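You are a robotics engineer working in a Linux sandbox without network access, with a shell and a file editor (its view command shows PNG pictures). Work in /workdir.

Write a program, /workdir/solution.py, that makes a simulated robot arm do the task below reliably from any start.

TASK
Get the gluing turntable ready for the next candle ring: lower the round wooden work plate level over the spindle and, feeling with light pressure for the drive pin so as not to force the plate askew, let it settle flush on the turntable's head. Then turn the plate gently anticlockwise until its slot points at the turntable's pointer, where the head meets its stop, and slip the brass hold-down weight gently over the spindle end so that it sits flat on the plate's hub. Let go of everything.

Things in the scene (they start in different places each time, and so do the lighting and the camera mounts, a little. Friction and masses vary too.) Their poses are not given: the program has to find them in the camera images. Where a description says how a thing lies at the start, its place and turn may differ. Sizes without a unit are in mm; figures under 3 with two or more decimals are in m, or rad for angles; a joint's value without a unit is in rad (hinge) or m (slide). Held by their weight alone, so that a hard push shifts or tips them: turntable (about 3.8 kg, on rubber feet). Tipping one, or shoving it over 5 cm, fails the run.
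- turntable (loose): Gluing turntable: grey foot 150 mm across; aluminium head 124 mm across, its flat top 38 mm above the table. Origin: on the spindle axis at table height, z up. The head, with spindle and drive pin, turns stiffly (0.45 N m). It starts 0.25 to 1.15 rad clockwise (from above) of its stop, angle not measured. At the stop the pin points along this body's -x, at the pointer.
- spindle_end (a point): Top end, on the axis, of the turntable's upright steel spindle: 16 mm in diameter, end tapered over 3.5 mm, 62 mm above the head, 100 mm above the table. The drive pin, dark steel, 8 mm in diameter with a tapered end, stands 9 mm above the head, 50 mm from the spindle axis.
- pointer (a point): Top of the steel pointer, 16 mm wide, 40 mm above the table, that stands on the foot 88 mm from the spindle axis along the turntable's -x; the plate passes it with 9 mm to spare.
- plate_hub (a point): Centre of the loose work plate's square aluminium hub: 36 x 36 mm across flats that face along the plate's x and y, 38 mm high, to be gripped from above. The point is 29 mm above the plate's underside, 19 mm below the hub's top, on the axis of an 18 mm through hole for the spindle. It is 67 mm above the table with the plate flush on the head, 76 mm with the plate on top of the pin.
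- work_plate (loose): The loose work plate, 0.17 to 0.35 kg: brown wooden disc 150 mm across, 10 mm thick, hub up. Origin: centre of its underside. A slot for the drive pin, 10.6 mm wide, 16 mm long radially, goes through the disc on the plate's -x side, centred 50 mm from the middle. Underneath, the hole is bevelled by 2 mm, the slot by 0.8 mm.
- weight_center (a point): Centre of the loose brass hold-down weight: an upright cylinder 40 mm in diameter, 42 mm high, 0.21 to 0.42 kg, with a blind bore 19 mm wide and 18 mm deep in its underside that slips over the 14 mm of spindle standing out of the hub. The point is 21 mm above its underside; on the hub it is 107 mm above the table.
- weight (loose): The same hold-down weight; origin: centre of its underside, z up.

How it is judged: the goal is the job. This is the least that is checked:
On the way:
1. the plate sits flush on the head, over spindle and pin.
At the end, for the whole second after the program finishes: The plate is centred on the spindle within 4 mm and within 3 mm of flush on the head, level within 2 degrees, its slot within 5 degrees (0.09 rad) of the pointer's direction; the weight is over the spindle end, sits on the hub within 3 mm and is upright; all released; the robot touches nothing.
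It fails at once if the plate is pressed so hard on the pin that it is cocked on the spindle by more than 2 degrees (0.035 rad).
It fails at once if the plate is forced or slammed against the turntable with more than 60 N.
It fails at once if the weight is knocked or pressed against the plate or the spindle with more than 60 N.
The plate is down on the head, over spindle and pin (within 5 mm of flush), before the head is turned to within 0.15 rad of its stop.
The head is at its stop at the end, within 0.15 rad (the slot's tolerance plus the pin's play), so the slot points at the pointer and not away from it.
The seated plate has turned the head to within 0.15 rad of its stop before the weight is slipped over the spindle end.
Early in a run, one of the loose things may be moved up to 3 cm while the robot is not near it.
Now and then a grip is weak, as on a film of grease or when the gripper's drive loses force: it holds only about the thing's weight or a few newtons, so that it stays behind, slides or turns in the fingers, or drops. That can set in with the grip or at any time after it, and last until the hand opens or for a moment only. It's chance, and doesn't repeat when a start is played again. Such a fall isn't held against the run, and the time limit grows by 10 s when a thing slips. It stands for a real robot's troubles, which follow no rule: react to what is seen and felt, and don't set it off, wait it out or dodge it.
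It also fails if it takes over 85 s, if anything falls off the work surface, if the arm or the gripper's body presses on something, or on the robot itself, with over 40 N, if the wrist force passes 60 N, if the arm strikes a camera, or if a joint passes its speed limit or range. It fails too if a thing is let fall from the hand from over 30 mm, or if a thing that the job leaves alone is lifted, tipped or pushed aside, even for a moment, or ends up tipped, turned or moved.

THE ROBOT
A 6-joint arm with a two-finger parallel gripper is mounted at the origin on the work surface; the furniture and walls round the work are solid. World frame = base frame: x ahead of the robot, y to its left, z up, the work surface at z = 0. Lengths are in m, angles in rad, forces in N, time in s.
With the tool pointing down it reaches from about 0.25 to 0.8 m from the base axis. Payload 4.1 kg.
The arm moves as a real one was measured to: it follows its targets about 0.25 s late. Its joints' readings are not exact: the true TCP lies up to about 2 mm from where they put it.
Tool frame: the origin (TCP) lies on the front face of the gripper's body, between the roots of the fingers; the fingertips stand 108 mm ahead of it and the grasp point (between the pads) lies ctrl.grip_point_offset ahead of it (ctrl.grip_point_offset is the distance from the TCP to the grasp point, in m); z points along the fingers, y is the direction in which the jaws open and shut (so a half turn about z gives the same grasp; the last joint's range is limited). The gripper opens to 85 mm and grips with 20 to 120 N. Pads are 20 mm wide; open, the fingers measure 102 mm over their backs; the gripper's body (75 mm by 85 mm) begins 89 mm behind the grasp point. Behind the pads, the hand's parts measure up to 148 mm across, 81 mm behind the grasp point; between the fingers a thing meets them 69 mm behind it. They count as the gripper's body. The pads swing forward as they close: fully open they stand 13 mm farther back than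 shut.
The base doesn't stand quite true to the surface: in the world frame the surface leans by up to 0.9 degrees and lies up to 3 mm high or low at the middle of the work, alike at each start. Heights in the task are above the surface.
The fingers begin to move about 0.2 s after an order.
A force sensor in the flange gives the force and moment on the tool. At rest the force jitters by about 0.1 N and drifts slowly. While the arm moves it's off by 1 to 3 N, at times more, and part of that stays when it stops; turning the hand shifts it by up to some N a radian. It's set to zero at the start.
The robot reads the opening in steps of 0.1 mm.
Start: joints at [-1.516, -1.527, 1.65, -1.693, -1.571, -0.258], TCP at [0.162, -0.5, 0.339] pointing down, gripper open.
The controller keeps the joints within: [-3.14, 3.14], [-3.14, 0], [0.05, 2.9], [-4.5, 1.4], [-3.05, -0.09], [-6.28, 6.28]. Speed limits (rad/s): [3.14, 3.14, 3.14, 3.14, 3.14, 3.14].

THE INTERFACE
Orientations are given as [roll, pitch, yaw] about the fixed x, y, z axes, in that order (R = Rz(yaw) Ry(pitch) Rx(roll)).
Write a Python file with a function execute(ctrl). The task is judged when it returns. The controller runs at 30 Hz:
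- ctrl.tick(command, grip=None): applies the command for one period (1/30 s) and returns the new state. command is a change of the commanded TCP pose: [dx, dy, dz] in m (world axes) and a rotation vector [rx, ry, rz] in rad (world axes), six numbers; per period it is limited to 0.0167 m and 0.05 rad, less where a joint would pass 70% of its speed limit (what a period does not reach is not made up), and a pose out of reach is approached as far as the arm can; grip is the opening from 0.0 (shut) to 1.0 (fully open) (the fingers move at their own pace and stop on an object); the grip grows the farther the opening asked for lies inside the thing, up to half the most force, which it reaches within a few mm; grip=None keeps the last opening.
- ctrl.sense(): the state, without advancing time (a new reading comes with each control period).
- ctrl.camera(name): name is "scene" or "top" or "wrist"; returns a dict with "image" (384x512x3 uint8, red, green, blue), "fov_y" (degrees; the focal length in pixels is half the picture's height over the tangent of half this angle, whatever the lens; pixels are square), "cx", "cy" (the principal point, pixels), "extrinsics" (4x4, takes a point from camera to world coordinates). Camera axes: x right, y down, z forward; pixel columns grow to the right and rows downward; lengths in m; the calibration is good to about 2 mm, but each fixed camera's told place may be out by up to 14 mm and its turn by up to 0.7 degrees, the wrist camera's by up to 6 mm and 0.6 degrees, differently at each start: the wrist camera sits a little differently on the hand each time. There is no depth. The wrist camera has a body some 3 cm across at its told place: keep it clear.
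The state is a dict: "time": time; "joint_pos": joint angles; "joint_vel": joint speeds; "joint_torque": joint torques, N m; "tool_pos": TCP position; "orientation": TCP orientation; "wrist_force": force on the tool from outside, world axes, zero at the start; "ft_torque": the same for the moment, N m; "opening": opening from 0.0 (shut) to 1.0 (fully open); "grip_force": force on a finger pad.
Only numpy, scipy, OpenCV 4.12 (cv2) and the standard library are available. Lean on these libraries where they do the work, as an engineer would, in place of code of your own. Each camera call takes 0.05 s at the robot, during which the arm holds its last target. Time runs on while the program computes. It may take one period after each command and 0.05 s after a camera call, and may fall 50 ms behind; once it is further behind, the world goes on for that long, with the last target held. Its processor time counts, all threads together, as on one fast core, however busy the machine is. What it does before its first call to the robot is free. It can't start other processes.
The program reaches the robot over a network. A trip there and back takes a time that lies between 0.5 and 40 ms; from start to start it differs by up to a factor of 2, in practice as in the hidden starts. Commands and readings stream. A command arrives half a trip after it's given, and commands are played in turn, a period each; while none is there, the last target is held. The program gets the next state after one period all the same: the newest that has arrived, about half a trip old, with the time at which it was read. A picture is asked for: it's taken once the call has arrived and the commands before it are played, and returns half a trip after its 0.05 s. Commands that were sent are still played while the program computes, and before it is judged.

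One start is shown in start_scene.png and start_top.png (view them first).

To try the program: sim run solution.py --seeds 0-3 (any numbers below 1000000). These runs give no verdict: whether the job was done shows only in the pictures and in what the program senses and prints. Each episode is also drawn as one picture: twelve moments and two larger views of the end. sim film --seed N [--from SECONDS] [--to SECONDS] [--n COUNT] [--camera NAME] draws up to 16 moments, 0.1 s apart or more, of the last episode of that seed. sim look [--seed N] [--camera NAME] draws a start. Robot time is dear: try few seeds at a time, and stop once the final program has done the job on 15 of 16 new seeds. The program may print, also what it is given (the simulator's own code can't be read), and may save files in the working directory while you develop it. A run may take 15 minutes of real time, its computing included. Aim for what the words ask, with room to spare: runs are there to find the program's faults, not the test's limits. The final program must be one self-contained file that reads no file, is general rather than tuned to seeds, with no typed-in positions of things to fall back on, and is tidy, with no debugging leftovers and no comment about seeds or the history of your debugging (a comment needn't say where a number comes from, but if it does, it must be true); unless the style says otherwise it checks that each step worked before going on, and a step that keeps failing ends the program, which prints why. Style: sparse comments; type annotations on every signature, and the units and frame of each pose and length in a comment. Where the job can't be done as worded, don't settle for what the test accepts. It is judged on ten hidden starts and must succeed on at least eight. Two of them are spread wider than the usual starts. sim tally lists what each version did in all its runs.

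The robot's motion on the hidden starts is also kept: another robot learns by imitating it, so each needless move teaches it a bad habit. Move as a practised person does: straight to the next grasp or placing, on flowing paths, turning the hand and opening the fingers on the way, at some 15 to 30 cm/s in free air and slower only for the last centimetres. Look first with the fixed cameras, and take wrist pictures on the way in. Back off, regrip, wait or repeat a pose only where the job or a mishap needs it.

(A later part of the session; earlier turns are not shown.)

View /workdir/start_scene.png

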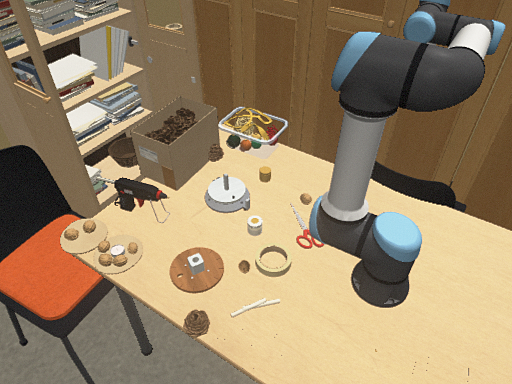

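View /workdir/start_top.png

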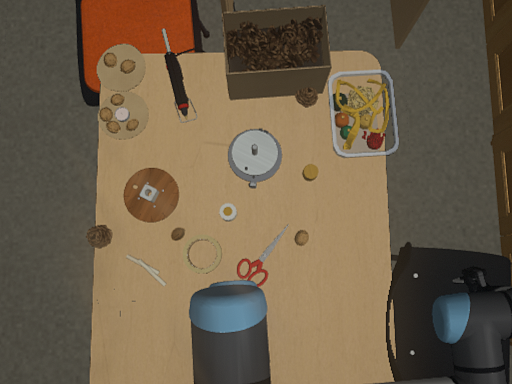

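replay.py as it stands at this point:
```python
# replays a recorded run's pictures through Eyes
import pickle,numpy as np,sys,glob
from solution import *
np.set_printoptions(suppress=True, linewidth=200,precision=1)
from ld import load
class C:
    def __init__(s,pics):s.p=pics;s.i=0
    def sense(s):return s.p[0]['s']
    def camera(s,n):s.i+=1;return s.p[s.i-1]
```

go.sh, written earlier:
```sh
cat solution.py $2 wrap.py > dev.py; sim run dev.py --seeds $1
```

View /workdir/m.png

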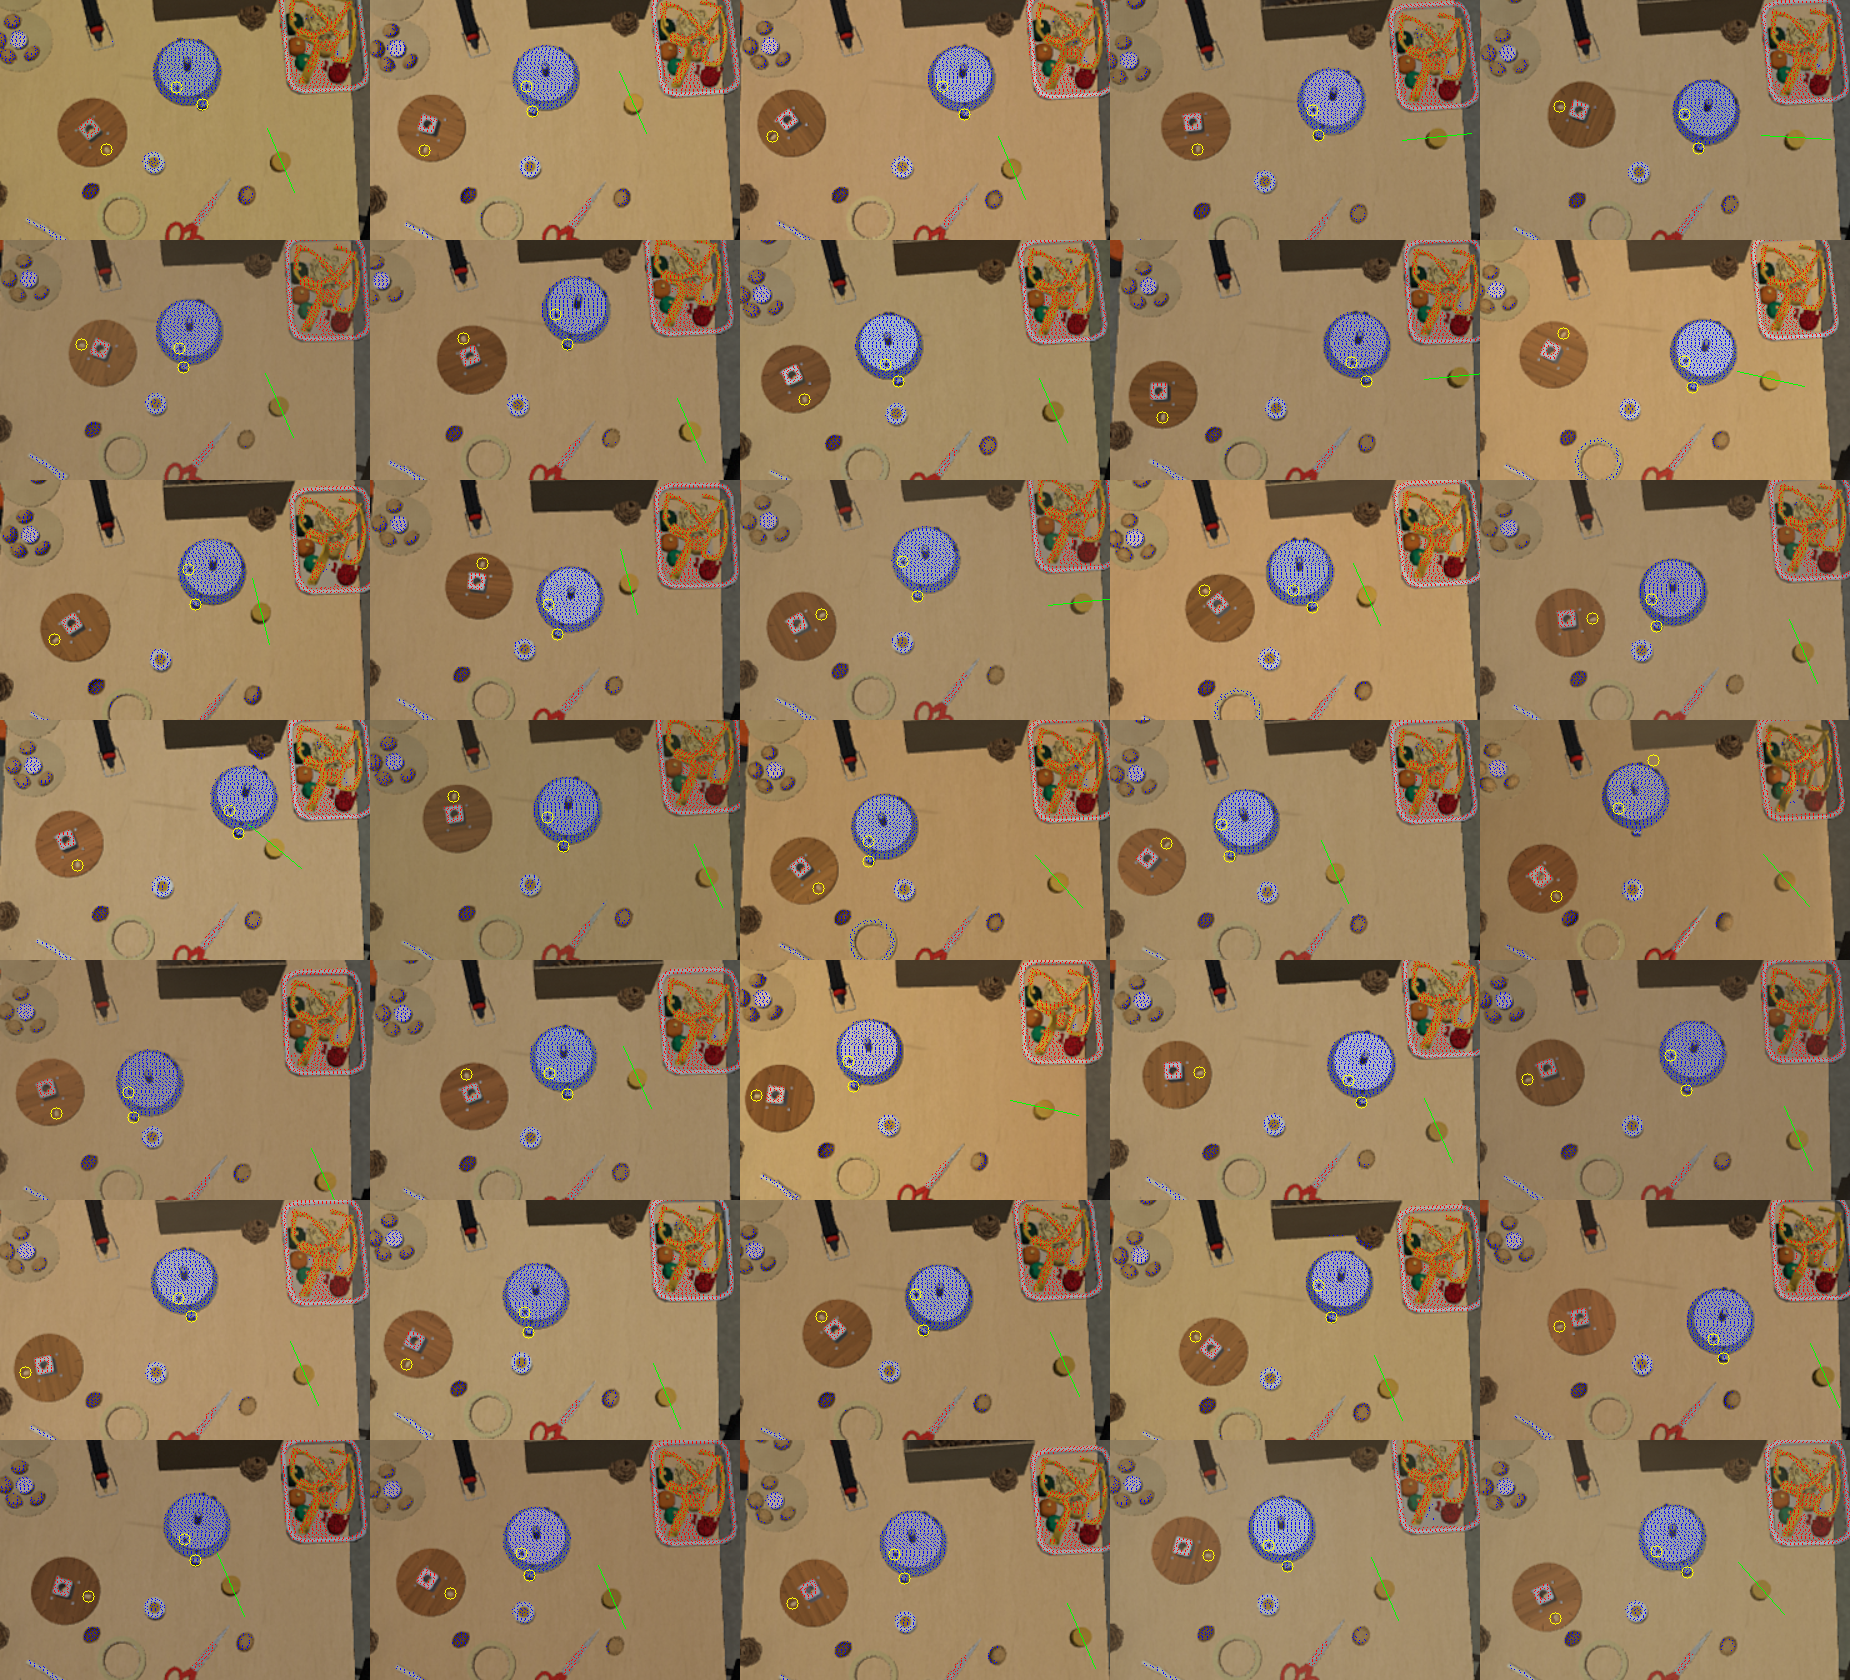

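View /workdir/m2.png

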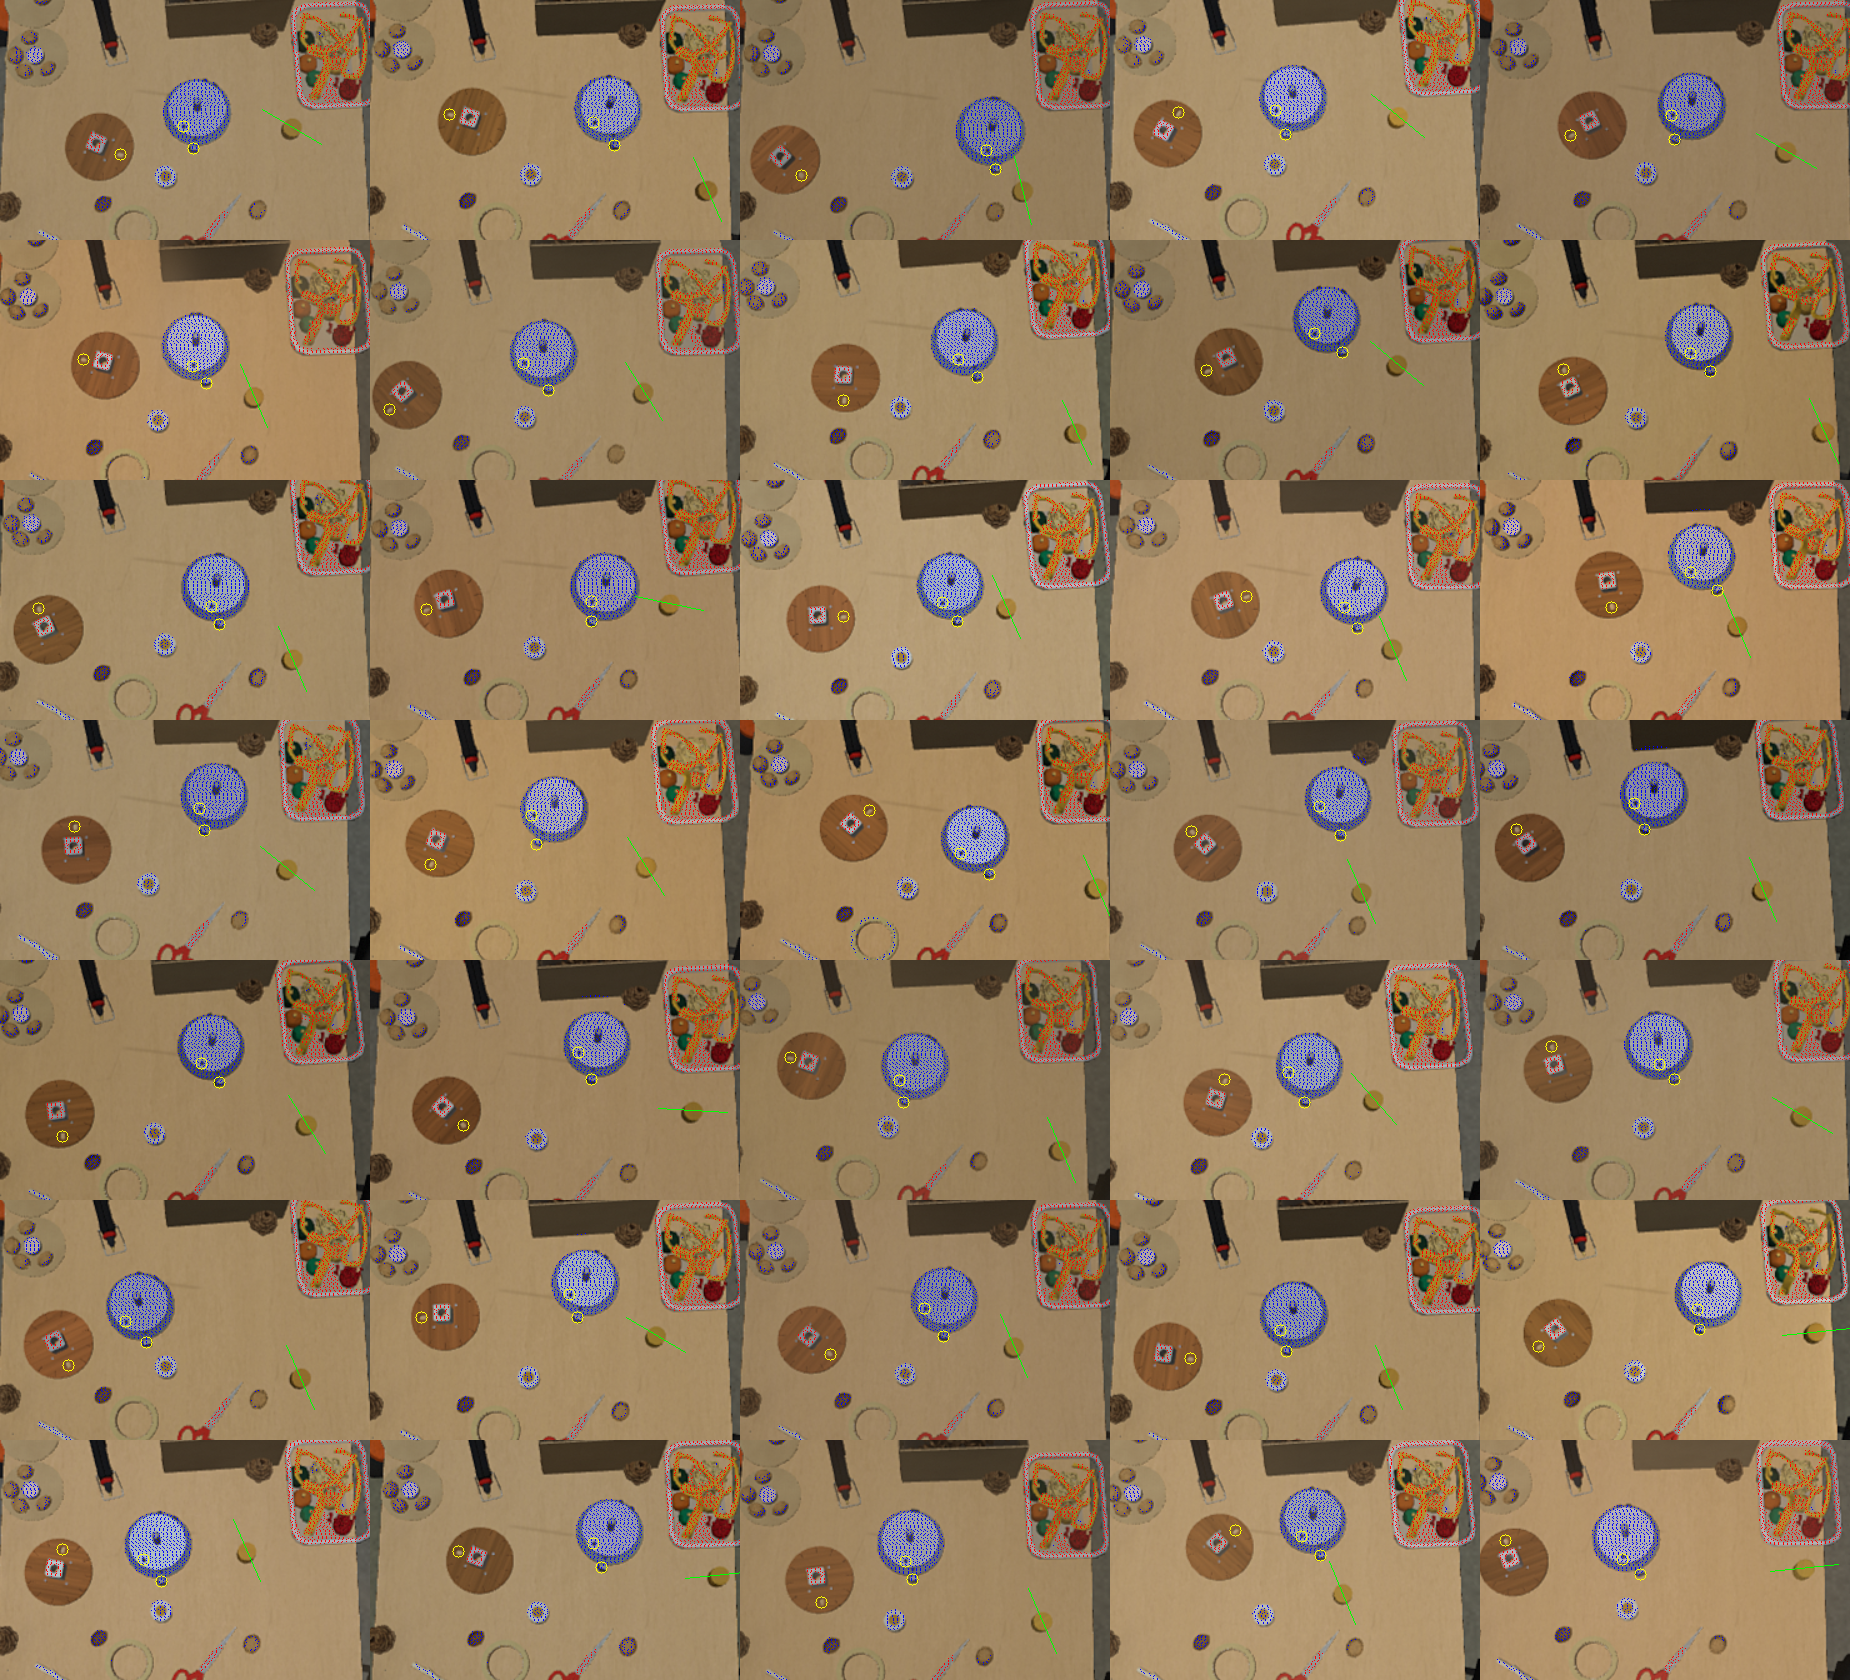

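```bash
cd /workdir; cat > t9.py <<'E'
from replay import *
log,pics=load(0);ims=[]
for i in (20,52,70,41):
    p=dict(pics[1],image=cv2.imread(f'pics/look_{i}.png')[...,::-1].copy());s=Shot(p);P=Overview(s).find(TURNTABLE)
    u=s.project(apply(matrix(P),TURNTABLE.outline[:,:3]));c=u.mean(0).astype(int)-45
    im=cv2.resize(p['image'][c[1]:c[1]+90,c[0]:c[0]+90,::-1],None,fx=5,fy=5,interpolation=cv2.INTER_CUBIC)
    for q in (u-c+.5)*5:cv2.circle(im,tuple(q.astype(int)),1,(0,0,255))
    ims.append(im)
cv2.imwrite('m.png',np.hstack(ims))
E
python3 t9.py; sh go.sh 20-20
```

View /workdir/m.png

```text
seed 20: ran (16.79 s, 0.3 s of it while the program computed)
  peaks (forces smoothed over 0.04 s; joint_speed as a share of its limit): {'wrist_N': 13.68, 'joint_speed': 0.28}
  printed:
    runs/005_184.pkl
    {'turntable': array([580.,  -0.,   0.,   0.]), 'plate': array([  414.,   214.,     0., -2484.]), 'weight': array([ 396., -314.,    0.,    0.])} {'pin': 2.0126881526126272, 'pointer': 0.7218359833661334}
    shot 2.24 0.164 []
    shot 2.71 0.148 [('turntable', array([596.8,  22.5,  -1.5,  -1.5,  -0.4,   0.4]))]
    shot 3.11 0.134 [('turntable', array([578.5,  12.8,  -1.8,  61.3,  -0.4,   0.6]))]
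    shot 3.53 0.123 [('plate', array([  415.4,   226. ,    -0.9, -2483. ,     3.2,     3.7]))]
    cal [   -0.6    -0.2    -0.2     1.6     4.9     3.2     3.7     6.4    -0.     -0.      0.     -1.3   578.7    12.5    -2.1    13.1   415.6   225.5    -1.3 -2483.3] [('pa', 48), ('tu', 71), ('pl', 118)] 0.17
    shot 3.87 0.102 [('plate', array([  416.5,   225.7,    -1.1, -2478.8,     5.4,     7.6]))]
    cal [   -0.2     0.3    -0.3     5.2     4.4    14.5     4.9     3.4     0.1     0.     -0.    -13.8   579.3    11.6    -1.8   -11.3   417.5   226.     -1.3 -2492.2] [('pa', 48), ('tu', 71), ('pl', 118), ('pl', 119)] 0.17
    inhand 5.73 78 [   0.3   -0.1 -120.2 3139.9    1.8    1.4]
    inhand 6.6 87 [   0.4   -0.1 -120.3 3140.3    3.6    4.6]
    cal [   -0.2     0.1    -0.2     3.6     3.2    13.7     4.2     5.3     0.1     0.2    -0.1   -12.3   578.9    11.9    -0.8    64.    417.1   226.1    -1.1 -2492.7] [('pa', 48), ('tu', 71), ('pl', 118), ('pl', 119), ('tu', 54)] 0.23
    inhand 6.87 96 [   0.2    0.  -120.4 3136.7    5.2    9. ]
    cal [   -0.3    -0.1    -0.2     2.5     2.4    13.5     4.2     6.7     0.1     0.5     0.    -12.    578.5    12.3    -1.     64.7   416.7   226.4    -1.  -2493. ] [('pa', 48), ('tu', 71), ('pl', 118), ('pl', 119), ('tu', 54), ('tu', 41)] 0.2
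    inhand 7.27 95 [   0.2    0.4 -120.4 3137.2    6.4   11.6]
    inhand 8.0 94 [   0.1    0.4 -120.4 3138.     6.9   13.1]
    inhand 8.57 94 [   0.1    0.4 -120.4 3139.     7.2   13.7]
    inhand 9.13 92 [   0.1    0.3 -120.4 3137.4    7.3   14. ]
    inhand 10.22 96 [   0.1    0.3 -120.3 3137.5    7.8   13.9]
    lowered 11.16 -1.04 [-1.4 -0.2  3.4] [ 0.21 -0.39]
    inhand 11.22 92 [   0.1    0.3 -120.3 3135.9    8.4   15. ]
    11.2 s: no stop is felt at the pointer; trying again
    found 11.86 [ 579.1   11.7   36.  2386.8    7.1    9.7] 97
    12.8 s: no stop is felt at the pointer; trying again
    found 13.32 [ 579.3   11.9   36.  2389.1    7.2    9.2] 99
    14.1 s: no stop is felt at the pointer; trying again
    found 14.67 [ 579.5   12.1   36.  2392.1    7.4    9. ] 97
    Stopped: no stop is felt at the pointer
seed 20 drawn, picture: /workdir/pics/film_10_20.png
1 run
```

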